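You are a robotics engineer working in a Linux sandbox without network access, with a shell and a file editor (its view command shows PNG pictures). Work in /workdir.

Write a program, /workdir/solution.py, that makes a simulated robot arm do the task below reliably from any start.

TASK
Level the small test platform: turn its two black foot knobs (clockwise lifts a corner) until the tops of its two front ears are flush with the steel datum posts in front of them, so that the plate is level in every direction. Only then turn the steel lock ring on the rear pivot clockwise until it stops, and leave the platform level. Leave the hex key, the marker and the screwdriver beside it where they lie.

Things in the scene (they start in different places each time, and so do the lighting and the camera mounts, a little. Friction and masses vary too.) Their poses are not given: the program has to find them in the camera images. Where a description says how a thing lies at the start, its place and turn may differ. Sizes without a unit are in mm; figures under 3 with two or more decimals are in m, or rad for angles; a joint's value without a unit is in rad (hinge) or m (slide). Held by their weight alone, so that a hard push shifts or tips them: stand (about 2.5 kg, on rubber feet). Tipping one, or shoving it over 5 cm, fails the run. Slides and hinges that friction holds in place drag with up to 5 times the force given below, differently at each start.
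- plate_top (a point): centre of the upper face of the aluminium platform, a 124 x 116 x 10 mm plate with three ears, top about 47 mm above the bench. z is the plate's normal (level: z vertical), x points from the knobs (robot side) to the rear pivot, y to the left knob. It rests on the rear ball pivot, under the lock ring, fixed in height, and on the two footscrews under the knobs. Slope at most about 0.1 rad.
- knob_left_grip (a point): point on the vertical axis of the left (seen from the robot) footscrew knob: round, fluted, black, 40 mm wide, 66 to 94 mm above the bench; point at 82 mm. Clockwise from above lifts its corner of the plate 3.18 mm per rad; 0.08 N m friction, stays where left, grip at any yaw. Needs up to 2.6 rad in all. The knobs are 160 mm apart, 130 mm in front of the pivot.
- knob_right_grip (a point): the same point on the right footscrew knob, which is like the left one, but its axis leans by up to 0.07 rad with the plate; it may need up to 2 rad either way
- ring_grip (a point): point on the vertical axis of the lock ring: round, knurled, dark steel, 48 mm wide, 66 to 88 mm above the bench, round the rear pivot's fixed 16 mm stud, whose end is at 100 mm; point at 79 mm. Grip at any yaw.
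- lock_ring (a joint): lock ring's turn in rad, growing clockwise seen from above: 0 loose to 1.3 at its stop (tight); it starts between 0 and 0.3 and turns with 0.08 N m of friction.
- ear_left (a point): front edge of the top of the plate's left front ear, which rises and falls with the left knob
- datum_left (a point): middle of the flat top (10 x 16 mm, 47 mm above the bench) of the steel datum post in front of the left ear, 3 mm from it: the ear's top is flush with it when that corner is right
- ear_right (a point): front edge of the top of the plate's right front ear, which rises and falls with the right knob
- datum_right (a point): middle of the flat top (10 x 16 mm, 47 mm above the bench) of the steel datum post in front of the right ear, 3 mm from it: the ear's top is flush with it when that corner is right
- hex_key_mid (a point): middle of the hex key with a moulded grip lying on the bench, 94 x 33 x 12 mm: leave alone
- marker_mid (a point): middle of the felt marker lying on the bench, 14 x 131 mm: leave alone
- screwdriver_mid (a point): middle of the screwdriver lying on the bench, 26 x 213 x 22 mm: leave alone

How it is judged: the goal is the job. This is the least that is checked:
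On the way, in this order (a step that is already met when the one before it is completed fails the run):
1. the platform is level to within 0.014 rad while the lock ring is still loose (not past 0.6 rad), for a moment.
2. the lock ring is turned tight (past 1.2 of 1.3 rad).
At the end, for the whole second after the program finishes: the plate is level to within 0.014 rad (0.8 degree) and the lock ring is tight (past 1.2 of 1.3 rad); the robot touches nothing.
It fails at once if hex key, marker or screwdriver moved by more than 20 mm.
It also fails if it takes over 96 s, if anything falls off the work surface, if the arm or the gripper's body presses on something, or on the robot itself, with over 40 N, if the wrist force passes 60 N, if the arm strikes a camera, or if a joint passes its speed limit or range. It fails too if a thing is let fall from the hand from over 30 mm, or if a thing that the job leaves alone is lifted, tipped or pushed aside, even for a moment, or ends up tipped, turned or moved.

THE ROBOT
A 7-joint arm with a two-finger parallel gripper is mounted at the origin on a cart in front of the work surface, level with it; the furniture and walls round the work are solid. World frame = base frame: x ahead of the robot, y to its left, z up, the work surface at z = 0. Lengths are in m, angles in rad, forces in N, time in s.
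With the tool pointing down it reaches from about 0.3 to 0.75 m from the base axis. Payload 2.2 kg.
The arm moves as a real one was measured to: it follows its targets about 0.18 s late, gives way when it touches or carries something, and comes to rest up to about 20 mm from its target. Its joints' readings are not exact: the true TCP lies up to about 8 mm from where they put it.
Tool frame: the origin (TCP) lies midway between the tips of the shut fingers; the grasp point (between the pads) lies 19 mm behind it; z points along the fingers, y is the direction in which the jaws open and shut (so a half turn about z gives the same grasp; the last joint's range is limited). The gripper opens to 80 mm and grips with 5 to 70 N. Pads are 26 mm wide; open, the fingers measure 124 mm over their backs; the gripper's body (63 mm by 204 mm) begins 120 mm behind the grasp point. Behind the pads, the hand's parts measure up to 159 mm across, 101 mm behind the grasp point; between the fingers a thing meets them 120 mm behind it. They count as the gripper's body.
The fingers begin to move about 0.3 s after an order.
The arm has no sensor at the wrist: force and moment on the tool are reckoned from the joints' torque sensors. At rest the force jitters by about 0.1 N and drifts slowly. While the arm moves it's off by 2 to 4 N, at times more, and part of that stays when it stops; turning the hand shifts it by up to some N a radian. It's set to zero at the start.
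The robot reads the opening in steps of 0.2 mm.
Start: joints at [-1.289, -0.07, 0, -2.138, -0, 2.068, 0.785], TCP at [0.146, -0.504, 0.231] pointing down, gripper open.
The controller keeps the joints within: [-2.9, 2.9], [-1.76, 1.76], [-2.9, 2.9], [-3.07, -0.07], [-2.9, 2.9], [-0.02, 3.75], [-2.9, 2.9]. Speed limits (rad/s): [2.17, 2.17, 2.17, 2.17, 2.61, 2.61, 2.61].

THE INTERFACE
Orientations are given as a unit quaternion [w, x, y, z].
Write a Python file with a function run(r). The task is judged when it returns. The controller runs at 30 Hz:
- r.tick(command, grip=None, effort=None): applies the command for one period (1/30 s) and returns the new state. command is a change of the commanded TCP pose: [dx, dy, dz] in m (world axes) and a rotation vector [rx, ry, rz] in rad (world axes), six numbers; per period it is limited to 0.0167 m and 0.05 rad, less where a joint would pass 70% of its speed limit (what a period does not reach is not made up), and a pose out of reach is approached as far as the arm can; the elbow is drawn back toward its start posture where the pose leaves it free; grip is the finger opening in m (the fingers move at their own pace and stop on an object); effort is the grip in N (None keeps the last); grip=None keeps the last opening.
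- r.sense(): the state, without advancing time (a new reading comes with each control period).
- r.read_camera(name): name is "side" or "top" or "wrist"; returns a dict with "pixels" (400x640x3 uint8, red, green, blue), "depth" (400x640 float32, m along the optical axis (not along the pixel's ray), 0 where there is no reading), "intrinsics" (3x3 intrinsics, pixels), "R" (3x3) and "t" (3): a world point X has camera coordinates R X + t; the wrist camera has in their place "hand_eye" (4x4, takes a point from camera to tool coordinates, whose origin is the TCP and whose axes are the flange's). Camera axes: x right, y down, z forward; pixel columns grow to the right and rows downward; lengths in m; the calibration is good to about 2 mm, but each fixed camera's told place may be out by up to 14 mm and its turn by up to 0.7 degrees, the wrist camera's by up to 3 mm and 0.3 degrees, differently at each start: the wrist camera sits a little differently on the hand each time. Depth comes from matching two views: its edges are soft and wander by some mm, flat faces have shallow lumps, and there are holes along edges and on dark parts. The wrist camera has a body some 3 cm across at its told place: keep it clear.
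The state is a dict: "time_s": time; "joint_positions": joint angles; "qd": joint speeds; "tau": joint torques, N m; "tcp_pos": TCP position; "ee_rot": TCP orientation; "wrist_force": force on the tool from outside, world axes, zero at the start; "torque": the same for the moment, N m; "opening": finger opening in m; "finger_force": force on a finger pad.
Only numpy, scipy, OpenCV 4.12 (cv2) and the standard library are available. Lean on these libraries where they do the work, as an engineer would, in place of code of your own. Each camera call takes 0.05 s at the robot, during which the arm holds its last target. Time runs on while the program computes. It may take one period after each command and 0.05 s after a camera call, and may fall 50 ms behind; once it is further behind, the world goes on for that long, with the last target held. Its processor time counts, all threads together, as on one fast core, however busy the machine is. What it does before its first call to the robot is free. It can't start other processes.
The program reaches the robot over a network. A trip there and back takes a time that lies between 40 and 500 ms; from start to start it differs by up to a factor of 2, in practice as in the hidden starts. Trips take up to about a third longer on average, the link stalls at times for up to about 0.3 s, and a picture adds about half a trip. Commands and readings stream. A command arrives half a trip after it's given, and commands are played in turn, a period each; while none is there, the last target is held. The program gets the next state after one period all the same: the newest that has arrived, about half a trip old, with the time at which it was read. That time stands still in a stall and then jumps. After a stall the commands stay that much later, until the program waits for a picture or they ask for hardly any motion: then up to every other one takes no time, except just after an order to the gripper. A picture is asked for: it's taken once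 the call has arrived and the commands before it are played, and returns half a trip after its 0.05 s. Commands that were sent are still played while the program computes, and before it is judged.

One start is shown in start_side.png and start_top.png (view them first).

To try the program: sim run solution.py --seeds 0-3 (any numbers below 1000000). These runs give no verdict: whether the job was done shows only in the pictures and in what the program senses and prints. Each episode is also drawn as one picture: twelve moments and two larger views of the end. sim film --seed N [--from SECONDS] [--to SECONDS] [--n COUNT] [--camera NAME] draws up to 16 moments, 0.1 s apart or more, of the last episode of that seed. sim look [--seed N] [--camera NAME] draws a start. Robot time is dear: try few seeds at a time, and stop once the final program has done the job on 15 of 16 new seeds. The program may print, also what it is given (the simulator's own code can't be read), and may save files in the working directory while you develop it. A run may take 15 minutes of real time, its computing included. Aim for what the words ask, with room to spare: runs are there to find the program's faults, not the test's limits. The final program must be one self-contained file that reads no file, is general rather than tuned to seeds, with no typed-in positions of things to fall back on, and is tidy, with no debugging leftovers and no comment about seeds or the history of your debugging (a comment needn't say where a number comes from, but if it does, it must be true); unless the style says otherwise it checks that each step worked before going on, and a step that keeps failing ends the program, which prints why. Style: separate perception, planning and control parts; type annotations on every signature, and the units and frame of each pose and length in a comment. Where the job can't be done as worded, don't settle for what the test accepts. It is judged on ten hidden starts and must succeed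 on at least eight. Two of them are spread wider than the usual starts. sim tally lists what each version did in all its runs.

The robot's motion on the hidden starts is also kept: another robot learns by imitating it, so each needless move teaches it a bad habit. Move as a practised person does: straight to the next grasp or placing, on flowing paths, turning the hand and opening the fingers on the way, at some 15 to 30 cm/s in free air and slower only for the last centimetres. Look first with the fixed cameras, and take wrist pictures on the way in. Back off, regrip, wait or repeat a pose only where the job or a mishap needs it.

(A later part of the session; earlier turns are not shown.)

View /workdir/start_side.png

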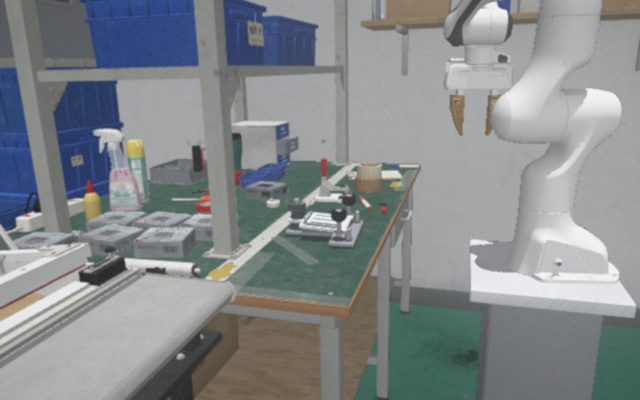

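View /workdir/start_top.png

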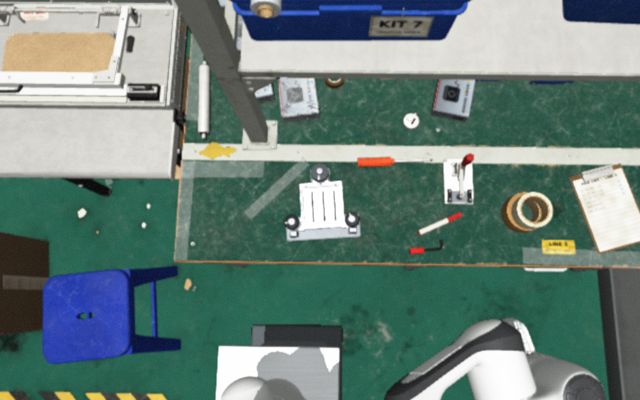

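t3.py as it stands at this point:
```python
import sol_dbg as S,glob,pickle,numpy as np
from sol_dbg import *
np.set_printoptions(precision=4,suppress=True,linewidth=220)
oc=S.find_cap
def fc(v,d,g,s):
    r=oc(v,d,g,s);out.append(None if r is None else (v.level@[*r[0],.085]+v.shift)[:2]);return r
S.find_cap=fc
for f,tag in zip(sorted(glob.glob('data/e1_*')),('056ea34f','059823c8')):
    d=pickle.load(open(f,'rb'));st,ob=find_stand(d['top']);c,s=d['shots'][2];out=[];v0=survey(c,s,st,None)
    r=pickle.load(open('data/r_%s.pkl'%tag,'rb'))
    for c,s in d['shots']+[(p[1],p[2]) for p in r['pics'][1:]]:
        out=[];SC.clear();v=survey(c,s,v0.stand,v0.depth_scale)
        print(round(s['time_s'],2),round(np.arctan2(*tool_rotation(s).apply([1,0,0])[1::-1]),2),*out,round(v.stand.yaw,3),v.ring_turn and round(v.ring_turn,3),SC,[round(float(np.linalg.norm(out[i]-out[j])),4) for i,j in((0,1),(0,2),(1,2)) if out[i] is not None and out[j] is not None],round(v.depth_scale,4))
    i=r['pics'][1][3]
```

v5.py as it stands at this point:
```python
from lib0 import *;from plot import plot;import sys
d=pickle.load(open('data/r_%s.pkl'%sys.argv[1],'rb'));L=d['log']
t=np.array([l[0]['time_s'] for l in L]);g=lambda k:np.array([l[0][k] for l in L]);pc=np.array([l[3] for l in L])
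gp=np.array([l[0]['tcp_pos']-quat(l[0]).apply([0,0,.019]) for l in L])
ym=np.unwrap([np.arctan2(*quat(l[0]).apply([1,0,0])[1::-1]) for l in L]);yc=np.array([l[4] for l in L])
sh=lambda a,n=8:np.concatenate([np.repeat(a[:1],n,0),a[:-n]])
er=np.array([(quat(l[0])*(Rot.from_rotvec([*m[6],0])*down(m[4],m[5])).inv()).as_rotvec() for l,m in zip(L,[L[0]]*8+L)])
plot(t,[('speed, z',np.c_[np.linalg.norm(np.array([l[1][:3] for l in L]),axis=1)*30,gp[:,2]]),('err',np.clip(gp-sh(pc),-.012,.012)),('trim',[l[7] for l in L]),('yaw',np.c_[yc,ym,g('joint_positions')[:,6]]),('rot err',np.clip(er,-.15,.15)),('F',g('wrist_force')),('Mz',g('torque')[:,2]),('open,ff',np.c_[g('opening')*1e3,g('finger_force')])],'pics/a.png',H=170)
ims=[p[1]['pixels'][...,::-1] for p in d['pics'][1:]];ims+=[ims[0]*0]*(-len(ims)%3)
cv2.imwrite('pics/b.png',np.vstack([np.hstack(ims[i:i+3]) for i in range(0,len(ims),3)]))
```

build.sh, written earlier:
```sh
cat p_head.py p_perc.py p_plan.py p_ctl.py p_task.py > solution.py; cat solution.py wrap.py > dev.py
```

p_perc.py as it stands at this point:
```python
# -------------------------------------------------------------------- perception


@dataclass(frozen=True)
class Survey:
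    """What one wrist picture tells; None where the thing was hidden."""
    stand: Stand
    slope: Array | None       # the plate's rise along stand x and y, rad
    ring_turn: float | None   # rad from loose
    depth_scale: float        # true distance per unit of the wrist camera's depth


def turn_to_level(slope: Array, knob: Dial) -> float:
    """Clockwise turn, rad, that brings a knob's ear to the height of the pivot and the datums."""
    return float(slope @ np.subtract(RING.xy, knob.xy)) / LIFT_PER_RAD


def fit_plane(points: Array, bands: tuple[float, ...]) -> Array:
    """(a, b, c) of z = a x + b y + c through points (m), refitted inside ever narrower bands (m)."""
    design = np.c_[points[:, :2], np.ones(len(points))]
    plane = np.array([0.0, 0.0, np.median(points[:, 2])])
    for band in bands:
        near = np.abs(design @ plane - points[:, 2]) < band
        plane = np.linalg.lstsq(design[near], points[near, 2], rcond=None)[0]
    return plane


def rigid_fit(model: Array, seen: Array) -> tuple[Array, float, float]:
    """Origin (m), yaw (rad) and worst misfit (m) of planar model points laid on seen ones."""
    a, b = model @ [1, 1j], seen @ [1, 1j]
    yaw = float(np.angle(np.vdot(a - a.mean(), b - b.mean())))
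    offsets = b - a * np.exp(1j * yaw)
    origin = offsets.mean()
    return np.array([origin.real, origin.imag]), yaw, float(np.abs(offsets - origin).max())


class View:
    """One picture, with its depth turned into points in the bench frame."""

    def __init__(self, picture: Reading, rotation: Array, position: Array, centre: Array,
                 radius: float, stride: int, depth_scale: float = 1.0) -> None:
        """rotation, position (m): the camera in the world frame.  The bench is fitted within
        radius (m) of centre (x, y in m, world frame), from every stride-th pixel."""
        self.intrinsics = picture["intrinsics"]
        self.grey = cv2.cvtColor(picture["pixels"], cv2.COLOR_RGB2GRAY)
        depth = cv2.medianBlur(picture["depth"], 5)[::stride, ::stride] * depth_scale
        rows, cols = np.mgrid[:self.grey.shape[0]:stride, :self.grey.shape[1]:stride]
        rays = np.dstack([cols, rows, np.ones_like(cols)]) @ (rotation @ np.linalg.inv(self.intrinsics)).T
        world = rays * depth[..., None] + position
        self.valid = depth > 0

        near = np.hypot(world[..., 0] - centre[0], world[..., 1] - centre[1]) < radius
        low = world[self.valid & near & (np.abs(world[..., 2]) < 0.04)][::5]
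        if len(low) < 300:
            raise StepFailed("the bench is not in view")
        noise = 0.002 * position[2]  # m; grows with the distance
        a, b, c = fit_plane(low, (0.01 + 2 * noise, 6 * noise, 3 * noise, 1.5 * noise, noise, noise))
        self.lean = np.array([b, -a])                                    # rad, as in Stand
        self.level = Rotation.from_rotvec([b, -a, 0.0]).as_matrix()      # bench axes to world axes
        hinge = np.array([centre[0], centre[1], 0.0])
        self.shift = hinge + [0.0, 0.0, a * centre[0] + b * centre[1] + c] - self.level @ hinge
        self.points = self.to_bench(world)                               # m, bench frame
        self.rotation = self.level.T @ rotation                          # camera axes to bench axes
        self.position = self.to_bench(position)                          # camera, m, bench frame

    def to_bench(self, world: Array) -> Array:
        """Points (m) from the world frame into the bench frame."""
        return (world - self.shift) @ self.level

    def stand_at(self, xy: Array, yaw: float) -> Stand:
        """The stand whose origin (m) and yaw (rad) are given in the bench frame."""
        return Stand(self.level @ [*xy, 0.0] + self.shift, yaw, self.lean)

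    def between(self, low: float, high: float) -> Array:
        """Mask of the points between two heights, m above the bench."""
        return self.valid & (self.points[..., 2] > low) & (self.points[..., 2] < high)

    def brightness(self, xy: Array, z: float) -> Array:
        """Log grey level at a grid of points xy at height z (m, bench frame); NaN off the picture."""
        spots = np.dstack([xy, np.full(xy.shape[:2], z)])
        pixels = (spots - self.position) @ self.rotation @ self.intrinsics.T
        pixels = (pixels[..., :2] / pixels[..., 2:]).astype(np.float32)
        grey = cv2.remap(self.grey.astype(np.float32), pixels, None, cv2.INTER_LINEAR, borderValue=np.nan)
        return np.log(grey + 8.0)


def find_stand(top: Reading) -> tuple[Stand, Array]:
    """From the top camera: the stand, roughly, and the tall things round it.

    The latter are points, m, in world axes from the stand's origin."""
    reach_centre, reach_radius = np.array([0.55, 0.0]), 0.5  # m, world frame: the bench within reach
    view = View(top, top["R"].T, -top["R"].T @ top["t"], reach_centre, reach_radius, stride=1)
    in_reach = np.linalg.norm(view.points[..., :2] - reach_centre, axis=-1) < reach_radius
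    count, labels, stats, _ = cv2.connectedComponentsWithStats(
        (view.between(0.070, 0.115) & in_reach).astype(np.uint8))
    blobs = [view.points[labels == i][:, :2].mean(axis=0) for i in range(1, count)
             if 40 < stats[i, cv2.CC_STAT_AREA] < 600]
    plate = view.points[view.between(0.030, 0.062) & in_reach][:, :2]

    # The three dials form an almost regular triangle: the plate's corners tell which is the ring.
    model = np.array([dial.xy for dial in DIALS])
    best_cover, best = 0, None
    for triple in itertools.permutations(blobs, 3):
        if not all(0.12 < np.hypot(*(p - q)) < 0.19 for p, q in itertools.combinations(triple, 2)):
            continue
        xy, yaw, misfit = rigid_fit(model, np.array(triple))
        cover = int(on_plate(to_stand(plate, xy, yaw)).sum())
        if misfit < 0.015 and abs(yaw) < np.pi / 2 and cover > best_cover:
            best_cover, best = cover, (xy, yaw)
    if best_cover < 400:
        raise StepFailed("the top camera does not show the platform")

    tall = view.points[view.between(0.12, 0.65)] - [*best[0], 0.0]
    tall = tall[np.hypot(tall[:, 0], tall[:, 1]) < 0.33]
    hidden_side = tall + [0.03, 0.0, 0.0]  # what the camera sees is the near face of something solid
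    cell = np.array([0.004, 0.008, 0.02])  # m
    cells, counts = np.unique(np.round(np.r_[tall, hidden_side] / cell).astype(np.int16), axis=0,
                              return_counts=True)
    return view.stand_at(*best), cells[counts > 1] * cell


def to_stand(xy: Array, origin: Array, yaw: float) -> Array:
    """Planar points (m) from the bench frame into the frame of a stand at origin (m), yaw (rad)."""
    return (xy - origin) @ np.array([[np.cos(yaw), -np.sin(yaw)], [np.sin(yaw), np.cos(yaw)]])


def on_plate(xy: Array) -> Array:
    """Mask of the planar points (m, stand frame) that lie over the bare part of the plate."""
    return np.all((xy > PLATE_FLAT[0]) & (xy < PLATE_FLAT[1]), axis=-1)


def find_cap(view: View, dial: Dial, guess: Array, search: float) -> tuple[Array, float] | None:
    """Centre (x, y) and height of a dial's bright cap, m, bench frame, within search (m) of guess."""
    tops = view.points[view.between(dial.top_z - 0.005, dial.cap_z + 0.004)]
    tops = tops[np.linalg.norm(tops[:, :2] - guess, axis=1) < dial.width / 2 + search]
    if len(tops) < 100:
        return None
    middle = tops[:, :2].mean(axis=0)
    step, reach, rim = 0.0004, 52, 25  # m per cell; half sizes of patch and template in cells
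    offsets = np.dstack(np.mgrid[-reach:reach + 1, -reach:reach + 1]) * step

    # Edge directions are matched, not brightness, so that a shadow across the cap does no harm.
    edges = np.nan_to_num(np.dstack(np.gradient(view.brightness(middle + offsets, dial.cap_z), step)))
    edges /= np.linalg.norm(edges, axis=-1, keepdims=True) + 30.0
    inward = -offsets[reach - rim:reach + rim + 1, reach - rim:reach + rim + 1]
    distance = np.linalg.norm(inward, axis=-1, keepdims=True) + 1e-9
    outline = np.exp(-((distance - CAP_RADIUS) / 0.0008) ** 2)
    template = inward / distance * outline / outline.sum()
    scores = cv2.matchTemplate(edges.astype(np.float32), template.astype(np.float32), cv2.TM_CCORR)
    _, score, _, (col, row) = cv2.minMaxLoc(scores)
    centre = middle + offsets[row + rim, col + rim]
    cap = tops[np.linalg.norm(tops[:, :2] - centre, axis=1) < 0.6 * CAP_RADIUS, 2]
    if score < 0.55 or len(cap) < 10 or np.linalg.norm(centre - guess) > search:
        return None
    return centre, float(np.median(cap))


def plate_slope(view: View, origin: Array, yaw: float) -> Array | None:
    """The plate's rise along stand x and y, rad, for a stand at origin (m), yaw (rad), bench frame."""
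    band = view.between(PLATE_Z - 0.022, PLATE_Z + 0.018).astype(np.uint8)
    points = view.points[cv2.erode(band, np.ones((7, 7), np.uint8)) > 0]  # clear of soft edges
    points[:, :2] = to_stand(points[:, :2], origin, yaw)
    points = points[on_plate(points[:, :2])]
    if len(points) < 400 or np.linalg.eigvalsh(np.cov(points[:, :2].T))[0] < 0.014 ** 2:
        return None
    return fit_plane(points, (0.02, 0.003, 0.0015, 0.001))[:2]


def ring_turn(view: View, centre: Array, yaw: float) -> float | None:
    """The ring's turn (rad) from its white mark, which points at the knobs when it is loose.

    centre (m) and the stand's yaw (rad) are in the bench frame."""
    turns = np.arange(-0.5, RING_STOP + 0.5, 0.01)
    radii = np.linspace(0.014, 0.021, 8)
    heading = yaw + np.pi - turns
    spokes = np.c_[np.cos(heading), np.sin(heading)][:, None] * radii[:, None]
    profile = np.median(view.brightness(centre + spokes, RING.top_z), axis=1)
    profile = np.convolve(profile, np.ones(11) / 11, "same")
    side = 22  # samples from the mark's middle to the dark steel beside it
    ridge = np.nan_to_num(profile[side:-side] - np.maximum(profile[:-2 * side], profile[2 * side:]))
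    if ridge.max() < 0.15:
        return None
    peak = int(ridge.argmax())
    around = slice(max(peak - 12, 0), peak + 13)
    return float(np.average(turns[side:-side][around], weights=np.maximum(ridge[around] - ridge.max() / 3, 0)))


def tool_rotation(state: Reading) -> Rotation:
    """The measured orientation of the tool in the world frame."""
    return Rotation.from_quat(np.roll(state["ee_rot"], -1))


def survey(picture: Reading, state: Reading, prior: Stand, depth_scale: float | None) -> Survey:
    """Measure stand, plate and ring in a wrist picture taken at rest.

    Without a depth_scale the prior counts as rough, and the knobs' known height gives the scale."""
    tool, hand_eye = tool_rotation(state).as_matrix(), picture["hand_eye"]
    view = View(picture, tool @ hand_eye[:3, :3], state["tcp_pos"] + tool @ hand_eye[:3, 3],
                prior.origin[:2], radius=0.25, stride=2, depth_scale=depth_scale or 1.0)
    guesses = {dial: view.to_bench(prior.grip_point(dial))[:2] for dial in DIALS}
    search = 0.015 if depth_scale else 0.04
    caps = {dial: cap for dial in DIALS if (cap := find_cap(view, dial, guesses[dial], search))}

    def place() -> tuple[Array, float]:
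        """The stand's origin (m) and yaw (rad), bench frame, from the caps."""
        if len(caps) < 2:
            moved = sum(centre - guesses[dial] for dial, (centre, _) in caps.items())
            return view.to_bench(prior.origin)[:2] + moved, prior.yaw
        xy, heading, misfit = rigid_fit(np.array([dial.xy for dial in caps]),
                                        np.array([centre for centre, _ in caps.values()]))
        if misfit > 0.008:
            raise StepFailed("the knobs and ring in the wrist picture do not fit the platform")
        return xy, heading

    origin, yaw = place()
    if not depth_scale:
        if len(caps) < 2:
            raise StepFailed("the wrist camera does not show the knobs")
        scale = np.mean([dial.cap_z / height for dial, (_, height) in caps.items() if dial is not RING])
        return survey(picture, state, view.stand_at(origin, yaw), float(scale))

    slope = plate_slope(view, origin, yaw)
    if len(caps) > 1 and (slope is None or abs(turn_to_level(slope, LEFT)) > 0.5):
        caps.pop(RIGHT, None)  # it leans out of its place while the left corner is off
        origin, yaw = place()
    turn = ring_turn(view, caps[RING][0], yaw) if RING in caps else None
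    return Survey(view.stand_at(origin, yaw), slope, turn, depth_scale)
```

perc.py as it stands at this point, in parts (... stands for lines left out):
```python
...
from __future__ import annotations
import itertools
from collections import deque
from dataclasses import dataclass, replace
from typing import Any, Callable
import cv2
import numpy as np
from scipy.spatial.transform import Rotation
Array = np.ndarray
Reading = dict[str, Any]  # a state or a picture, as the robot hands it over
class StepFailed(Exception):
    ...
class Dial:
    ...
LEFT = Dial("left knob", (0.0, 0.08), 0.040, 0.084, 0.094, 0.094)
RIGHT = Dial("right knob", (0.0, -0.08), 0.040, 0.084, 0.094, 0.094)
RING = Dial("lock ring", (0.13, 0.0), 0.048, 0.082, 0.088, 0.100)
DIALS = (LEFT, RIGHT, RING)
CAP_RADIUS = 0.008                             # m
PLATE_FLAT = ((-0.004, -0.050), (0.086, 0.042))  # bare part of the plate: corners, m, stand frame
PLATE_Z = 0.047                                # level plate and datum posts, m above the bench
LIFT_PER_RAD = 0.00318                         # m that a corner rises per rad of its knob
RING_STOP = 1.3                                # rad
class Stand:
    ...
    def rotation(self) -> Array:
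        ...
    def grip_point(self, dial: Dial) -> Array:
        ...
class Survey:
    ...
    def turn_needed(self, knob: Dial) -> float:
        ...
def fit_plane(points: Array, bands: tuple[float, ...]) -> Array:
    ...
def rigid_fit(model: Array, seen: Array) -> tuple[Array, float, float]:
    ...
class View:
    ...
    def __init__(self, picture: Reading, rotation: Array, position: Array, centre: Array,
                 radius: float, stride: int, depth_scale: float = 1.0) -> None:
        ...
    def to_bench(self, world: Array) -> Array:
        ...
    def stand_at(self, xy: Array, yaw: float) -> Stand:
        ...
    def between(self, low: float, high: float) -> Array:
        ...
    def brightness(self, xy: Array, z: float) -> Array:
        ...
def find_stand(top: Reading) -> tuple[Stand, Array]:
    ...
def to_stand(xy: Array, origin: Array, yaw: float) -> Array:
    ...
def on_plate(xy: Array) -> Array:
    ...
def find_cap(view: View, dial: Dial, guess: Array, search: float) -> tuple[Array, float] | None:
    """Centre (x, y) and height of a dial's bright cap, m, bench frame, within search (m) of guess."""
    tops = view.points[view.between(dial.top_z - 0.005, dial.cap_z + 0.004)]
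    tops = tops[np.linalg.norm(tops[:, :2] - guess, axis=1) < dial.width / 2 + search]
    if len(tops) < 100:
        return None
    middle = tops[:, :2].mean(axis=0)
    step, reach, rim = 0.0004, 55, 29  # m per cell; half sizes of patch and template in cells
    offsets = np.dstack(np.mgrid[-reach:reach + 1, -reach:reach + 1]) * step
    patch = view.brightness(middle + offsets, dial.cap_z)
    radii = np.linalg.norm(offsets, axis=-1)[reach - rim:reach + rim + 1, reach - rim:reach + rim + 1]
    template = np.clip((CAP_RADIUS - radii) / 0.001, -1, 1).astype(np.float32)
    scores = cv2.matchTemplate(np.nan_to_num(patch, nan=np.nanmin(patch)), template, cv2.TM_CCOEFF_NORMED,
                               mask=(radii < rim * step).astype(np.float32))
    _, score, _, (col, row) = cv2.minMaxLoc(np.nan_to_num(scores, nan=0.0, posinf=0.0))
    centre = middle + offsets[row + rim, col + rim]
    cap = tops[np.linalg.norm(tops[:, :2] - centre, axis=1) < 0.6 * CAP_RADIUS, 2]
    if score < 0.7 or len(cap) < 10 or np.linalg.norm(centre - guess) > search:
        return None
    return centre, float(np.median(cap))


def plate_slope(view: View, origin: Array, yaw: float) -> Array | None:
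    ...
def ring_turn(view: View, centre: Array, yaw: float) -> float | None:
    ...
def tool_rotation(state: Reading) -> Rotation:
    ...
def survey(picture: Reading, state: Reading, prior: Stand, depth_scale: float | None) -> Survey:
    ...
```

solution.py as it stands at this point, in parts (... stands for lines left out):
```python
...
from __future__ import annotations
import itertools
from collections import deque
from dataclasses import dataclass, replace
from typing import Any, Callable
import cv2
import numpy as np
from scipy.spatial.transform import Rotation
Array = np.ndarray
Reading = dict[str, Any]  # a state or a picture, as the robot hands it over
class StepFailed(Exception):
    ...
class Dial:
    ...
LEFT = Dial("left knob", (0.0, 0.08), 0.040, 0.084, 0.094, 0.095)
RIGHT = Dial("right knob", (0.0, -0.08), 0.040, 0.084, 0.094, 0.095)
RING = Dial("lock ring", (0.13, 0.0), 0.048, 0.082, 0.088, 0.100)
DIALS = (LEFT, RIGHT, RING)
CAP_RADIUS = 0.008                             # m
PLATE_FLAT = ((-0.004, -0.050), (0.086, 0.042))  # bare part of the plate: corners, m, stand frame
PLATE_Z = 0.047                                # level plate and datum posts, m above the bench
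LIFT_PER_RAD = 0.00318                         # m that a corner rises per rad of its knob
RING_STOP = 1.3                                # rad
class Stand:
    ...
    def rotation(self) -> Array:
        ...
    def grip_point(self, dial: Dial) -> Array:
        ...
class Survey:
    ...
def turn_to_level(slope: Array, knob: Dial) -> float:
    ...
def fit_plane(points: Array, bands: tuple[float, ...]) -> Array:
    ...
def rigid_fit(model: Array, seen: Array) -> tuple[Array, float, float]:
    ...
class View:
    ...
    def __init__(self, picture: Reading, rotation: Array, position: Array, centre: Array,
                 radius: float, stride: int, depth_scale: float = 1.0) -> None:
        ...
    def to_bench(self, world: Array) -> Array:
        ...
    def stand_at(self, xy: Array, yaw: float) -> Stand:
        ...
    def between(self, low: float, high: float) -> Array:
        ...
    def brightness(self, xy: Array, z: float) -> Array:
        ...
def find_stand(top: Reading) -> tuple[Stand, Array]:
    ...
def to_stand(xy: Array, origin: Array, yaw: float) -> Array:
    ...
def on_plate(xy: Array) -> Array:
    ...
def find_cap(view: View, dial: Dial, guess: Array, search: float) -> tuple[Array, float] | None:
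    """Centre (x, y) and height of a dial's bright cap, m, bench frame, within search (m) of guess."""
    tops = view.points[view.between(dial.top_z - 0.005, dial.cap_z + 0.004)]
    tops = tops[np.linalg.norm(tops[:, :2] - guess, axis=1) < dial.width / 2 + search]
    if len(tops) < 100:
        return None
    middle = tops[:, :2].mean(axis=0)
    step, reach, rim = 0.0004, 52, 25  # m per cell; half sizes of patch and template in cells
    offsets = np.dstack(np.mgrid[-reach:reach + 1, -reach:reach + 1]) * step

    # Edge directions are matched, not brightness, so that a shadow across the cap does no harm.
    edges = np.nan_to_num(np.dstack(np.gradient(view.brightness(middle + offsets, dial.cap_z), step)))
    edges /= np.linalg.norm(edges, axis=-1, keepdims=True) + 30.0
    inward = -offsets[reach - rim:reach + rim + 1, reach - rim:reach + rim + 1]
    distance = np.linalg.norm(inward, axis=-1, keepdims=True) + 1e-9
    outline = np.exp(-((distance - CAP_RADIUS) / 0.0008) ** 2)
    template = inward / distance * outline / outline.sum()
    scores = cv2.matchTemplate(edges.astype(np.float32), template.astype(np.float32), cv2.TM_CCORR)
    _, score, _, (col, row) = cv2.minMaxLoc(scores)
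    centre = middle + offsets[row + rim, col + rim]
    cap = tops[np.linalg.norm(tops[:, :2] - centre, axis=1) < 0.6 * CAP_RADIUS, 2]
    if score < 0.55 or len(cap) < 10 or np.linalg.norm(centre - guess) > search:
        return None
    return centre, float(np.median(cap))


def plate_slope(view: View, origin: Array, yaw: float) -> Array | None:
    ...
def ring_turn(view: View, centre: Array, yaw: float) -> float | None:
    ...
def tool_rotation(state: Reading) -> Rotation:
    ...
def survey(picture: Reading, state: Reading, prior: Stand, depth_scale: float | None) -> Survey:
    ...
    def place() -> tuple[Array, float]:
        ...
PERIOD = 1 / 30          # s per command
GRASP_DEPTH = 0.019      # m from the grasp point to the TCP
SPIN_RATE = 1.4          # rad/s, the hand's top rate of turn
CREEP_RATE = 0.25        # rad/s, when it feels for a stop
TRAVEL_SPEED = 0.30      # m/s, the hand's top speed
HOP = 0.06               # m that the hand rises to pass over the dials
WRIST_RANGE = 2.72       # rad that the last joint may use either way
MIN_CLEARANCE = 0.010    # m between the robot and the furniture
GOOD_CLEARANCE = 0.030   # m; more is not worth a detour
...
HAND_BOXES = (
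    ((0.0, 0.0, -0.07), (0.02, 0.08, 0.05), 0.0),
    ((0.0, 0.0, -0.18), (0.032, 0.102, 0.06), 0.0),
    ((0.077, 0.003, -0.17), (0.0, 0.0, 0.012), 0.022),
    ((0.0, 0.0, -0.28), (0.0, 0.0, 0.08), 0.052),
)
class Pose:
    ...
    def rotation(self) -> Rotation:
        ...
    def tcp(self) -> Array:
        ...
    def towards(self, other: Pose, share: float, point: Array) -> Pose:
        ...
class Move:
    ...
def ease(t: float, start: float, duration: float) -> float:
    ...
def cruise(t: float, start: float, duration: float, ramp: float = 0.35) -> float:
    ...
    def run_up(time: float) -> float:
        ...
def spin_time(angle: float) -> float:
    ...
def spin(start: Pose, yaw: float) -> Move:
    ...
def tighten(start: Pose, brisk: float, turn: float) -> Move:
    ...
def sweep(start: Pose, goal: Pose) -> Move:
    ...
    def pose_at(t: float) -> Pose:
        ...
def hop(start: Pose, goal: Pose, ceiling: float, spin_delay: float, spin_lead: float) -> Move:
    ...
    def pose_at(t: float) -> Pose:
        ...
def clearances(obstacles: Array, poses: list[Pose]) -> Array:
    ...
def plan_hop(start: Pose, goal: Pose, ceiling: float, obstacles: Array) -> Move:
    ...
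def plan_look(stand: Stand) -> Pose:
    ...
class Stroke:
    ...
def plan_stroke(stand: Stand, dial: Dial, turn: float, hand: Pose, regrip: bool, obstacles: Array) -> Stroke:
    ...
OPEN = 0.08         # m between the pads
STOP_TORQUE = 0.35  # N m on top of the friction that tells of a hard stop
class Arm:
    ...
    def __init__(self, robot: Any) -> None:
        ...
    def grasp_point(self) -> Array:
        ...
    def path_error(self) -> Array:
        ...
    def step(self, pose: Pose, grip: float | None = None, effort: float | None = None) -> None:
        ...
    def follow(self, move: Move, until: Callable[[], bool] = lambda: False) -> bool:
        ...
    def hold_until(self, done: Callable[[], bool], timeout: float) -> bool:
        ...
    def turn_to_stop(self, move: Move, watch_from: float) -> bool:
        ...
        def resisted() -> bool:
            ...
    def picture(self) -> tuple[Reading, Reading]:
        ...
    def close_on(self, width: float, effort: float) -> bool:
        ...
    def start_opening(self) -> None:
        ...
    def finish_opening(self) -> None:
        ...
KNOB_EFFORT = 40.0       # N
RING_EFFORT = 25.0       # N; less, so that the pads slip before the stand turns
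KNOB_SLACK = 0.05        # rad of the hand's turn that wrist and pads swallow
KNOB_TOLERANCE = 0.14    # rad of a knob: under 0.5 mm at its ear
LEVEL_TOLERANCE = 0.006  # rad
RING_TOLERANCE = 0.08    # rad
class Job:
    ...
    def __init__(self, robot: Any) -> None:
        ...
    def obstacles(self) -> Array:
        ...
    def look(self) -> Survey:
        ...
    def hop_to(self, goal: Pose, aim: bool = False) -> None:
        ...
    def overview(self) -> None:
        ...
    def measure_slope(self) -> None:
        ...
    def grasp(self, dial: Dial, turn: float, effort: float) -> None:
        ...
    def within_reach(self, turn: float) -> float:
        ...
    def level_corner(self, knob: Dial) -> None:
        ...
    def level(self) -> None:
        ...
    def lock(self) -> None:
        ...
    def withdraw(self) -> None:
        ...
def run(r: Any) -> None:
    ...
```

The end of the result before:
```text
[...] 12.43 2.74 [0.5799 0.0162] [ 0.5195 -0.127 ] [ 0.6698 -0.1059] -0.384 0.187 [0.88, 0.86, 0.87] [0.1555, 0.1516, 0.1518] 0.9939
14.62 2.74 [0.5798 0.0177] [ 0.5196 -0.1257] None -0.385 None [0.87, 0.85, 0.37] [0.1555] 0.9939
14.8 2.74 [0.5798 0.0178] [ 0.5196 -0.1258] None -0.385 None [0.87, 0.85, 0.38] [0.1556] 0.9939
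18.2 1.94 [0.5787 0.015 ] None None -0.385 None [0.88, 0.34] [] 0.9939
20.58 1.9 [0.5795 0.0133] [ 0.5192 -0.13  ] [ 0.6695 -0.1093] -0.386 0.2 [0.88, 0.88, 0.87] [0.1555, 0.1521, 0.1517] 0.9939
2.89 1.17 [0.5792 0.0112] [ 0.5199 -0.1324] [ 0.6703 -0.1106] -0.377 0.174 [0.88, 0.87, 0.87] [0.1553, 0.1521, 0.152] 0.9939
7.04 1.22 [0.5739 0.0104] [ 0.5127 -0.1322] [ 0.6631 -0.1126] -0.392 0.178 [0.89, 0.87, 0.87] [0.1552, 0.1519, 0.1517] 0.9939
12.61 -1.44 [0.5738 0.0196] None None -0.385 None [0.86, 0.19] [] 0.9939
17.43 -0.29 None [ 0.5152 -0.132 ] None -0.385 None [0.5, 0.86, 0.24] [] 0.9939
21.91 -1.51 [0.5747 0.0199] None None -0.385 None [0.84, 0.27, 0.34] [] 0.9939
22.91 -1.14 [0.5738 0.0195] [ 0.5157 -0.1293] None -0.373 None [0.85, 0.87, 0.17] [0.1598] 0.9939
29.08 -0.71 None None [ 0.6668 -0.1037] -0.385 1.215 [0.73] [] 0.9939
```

```bash
cd /workdir; for e in 100 300; do sed "s/^    cap = tops\[/    SC.append(round(score,2))\n    cap = tops[/; s/^Array = /SC=[]\nArray = /; s/keepdims=True) + 30.0/keepdims=True) + $e/; s/score < 0.55/score < 0.15/" solution.py > sol_dbg.py; python3 t3.py 2>&1| sed -n '1p;3p;4p;9,10p;14p;17,18p;23p;25,29p' | cut -d' ' -f1,3- ; done
```

```text
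4.29 [0.5033 0.051 ] [ 0.522  -0.1033] [ 0.6426 -0.0096] 0.141 0.233 [0.74, 0.71, 0.6] [0.1554, 0.1519, 0.1527] 1.0092
9.49 [0.5042 0.0498] [ 0.5235 -0.1041] [ 0.6435 -0.0105] 0.143 0.228 [0.71, 0.68, 0.63] [0.1551, 0.1518, 0.1522] 1.0092
12.48 [0.5075 0.0519] [ 0.5269 -0.1025] [ 0.6469 -0.0087] 0.141 0.251 [0.71, 0.69, 0.66] [0.1557, 0.152, 0.1523] 1.0092
3.13 [0.5064 0.0487] [ 0.5271 -0.1053] [ 0.6463 -0.0105] 0.151 0.24 [0.73, 0.71, 0.63] [0.1554, 0.1519, 0.1523] 1.0092
9.2 [0.505  0.0568] None [ 0.6441 -0.0052] 0.132 0.272 [0.75, 0.42] [0.1523] 1.0092
27.73 None None [ 0.6436 -0.0027] 0.143 1.299 [0.59] [] 1.0092
9.43 [0.577  0.0131] [ 0.517  -0.1301] [ 0.6672 -0.1095] -0.385 0.17 [0.76, 0.72, 0.69] [0.1553, 0.1522, 0.1516] 0.9939
12.43 [0.5799 0.0162] [ 0.5195 -0.127 ] [ 0.6698 -0.1059] -0.384 0.187 [0.76, 0.74, 0.68] [0.1555, 0.1516, 0.1518] 0.9939
2.89 [0.5792 0.0112] [ 0.5199 -0.1324] [ 0.6703 -0.1106] -0.377 0.174 [0.75, 0.72, 0.69] [0.1553, 0.1521, 0.152] 0.9939
12.61 [0.5738 0.0196] None None -0.385 None [0.76, 0.13] [] 0.9939
17.43 [0.5745 0.0148] [ 0.5152 -0.132 ] None -0.385 None [0.45, 0.76, 0.19] [0.1583] 0.9939
21.91 [0.5747 0.0199] None [ 0.6643 -0.1031] -0.39 0.206 [0.74, 0.2, 0.28] [0.1522] 0.9939
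22.91 [0.5738 0.0191] [ 0.5157 -0.1293] None -0.374 None [0.74, 0.77, 0.13] [0.1594] 0.9939
29.08 None None [ 0.6664 -0.1033] -0.385 1.24 [0.55] [] 0.9939
4.29 [0.5033 0.051 ] [ 0.522  -0.1033] [ 0.6426 -0.0096] 0.141 0.233 [0.52, 0.48, 0.36] [0.1554, 0.1519, 0.1527] 1.0093
9.49 [0.5042 0.0498] [ 0.5235 -0.1045] [ 0.6435 -0.0105] 0.143 0.228 [0.48, 0.47, 0.39] [0.1556, 0.1518, 0.1524] 1.0093
12.48 [0.5075 0.0519] [ 0.5269 -0.1026] [ 0.6469 -0.0087] 0.141 0.251 [0.49, 0.5, 0.41] [0.1557, 0.152, 0.1523] 1.0093
3.13 [0.5064 0.0491] [ 0.5271 -0.1053] [ 0.6463 -0.0105] 0.149 0.238 [0.52, 0.49, 0.38] [0.1558, 0.1521, 0.1523] 1.0093
9.2 [0.505  0.0568] None [ 0.6441 -0.0052] 0.132 0.272 [0.57, 0.29] [0.1523] 1.0093
27.73 None None [ 0.6436 -0.0027] 0.143 1.298 [0.4] [] 1.0093
9.43 [0.577  0.0131] [ 0.517  -0.1301] [ 0.6672 -0.1096] -0.385 0.169 [0.56, 0.5, 0.45] [0.1553, 0.1522, 0.1517] 0.9941
12.43 [0.5799 0.0162] [ 0.5195 -0.1271] [ 0.6698 -0.1059] -0.384 0.187 [0.56, 0.53, 0.43] [0.1555, 0.1517, 0.1518] 0.9941
2.89 [0.5792 0.0112] [ 0.5199 -0.1324] [ 0.6703 -0.1106] -0.377 0.174 [0.55, 0.5, 0.44] [0.1553, 0.1521, 0.152] 0.9941
12.61 [0.5738 0.0196] None None -0.385 None [0.57, 0.08] [] 0.9941
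17.43 [0.5745 0.0148] [ 0.5152 -0.132 ] None -0.385 None [0.35, 0.57, 0.13] [0.1584] 0.9941
21.91 [0.5747 0.0199] None [ 0.6643 -0.1031] -0.39 0.206 [0.56, 0.13, 0.2] [0.1522] 0.9941
22.91 [0.5738 0.0191] [ 0.5156 -0.1293] None -0.374 None [0.56, 0.61, 0.09] [0.1595] 0.9941
29.08 None None [ 0.666  -0.1029] -0.385 1.265 [0.34] [] 0.9941
```

```bash
cd /workdir; python3 - <<'E'
s=open('p_perc.py').read()
s=s.replace("    edges = np.nan_to_num(np.dstack(np.gradient(view.brightness(middle + offsets, dial.cap_z), step)))","    patch = view.brightness(middle + offsets, dial.cap_z)\n    edges = np.nan_to_num(np.dstack(np.gradient(patch, step)))")
s=s.replace("keepdims=True) + 30.0","keepdims=True) + 200.0")
s=s.replace("    if score < 0.55 or len(cap)","    cut_off = np.isnan(patch[row:row + 2 * rim + 1, col:col + 2 * rim + 1]).any()\n    if score < 0.28 or cut_off or len(cap)")
open('p_perc.py','w').write(s)
E
sh build.sh; sim run dev.py --seeds 2-5
```

```text
seed 2: ran (24.59 s, 0.08 s of it while the program computed)
  peaks (forces smoothed over 0.04 s; joint_speed as a share of its limit): {'wrist_N': 10.42, 'joint_speed': 0.7}
  printed:
      2.85 None (array([ 0.0595, -0.0553]), 3.82, 1.04) 0.04143527792141383
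      8.82 left knob (array([0.0108, 0.021 ]), -0.09, 0.97) None
      13.87 right knob (array([ 0.0131, -0.0199]), 1.04, 0.03) None
      14.47 right knob (array([-0.0019,  0.0011]), -0.11, -0.05) None
      felt True 0.16881175930713788
      21.70 lock ring (array([0.0001, 0.0018]), -0.04, 0.05) 1.3738054859126054
    tag 053aaf89
seed 3: ran (24.28 s, 0.08 s of it while the program computed)
  peaks (forces smoothed over 0.04 s; joint_speed as a share of its limit): {'wrist_N': 6.72, 'joint_speed': 0.66}
  printed:
      3.23 None (array([ 0.0686, -0.0336]), 3.65, 1.96) 0.23117829145010244
      9.23 left knob (array([0.0226, 0.0388]), -0.05, 1.9) None
      15.50 right knob (array([ 0.0061, -0.0089]), 0.47, 0.03) None
      16.08 right knob (array([-0.0011,  0.0003]), -0.05, -0.04) None
      felt True 0.12372609715003402
      21.41 lock ring (array([-0.0012,  0.0003]), -0.06, -0.04) 1.3405753045426931
    tag 057fb571
seed 4: ran (25.02 s, 0.05 s of it while the program computed)
  peaks (forces smoothed over 0.04 s; joint_speed as a share of its limit): {'wrist_N': 13.42, 'joint_speed': 0.64}
  printed:
      2.89 None (array([ 0.0723, -0.0259]), 3.61, 2.3) 0.24107721487948836
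      9.28 left knob (array([0.0268, 0.0452]), -0.04, 2.23) None
      16.06 right knob (array([ 0.0082, -0.0098]), 0.58, 0.09) None
      16.71 right knob (array([ 0.0007, -0.0012]), 0.06, -0.0) None
      felt True 0.12702573829316277
      22.12 lock ring (array([ 0.0008, -0.0001]), 0.04, 0.03) 1.3124726647152924
    tag 055577a2
seed 5: ran (26.49 s, 0.07 s of it while the program computed)
  peaks (forces smoothed over 0.04 s; joint_speed as a share of its limit): {'wrist_N': 9.73, 'joint_speed': 0.62}
  printed:
      3.11 None (array([ 0.0836, -0.0164]), 3.83, 3.0) 0.001792934285548287
      9.26 left knob (array([0.0361, 0.0574]), 0.03, 2.92) None
      17.20 right knob (array([ 0.0019, -0.0005]), 0.09, 0.06) None
      17.79 right knob (array([ 0.0027, -0.0008]), 0.13, 0.09) None
      felt True 0.14726431142851593
      23.62 lock ring (array([0.0028, 0.0011]), 0.09, 0.14) 1.2787085946200054
    tag 0557865f
seed 2 drawn, picture: /workdir/pics/film_36_2.png
seed 3 drawn, picture: /workdir/pics/film_36_3.png
seed 4 drawn, picture: /workdir/pics/film_36_4.png
seed 5 drawn, picture: /workdir/pics/film_36_5.png
4 run
```

```bash
cd /workdir; python3 v5.py 055577a2
```

View /workdir/pics/a.png

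View /workdir/pics/b.png

View /workdir/pics/film_36_5.png

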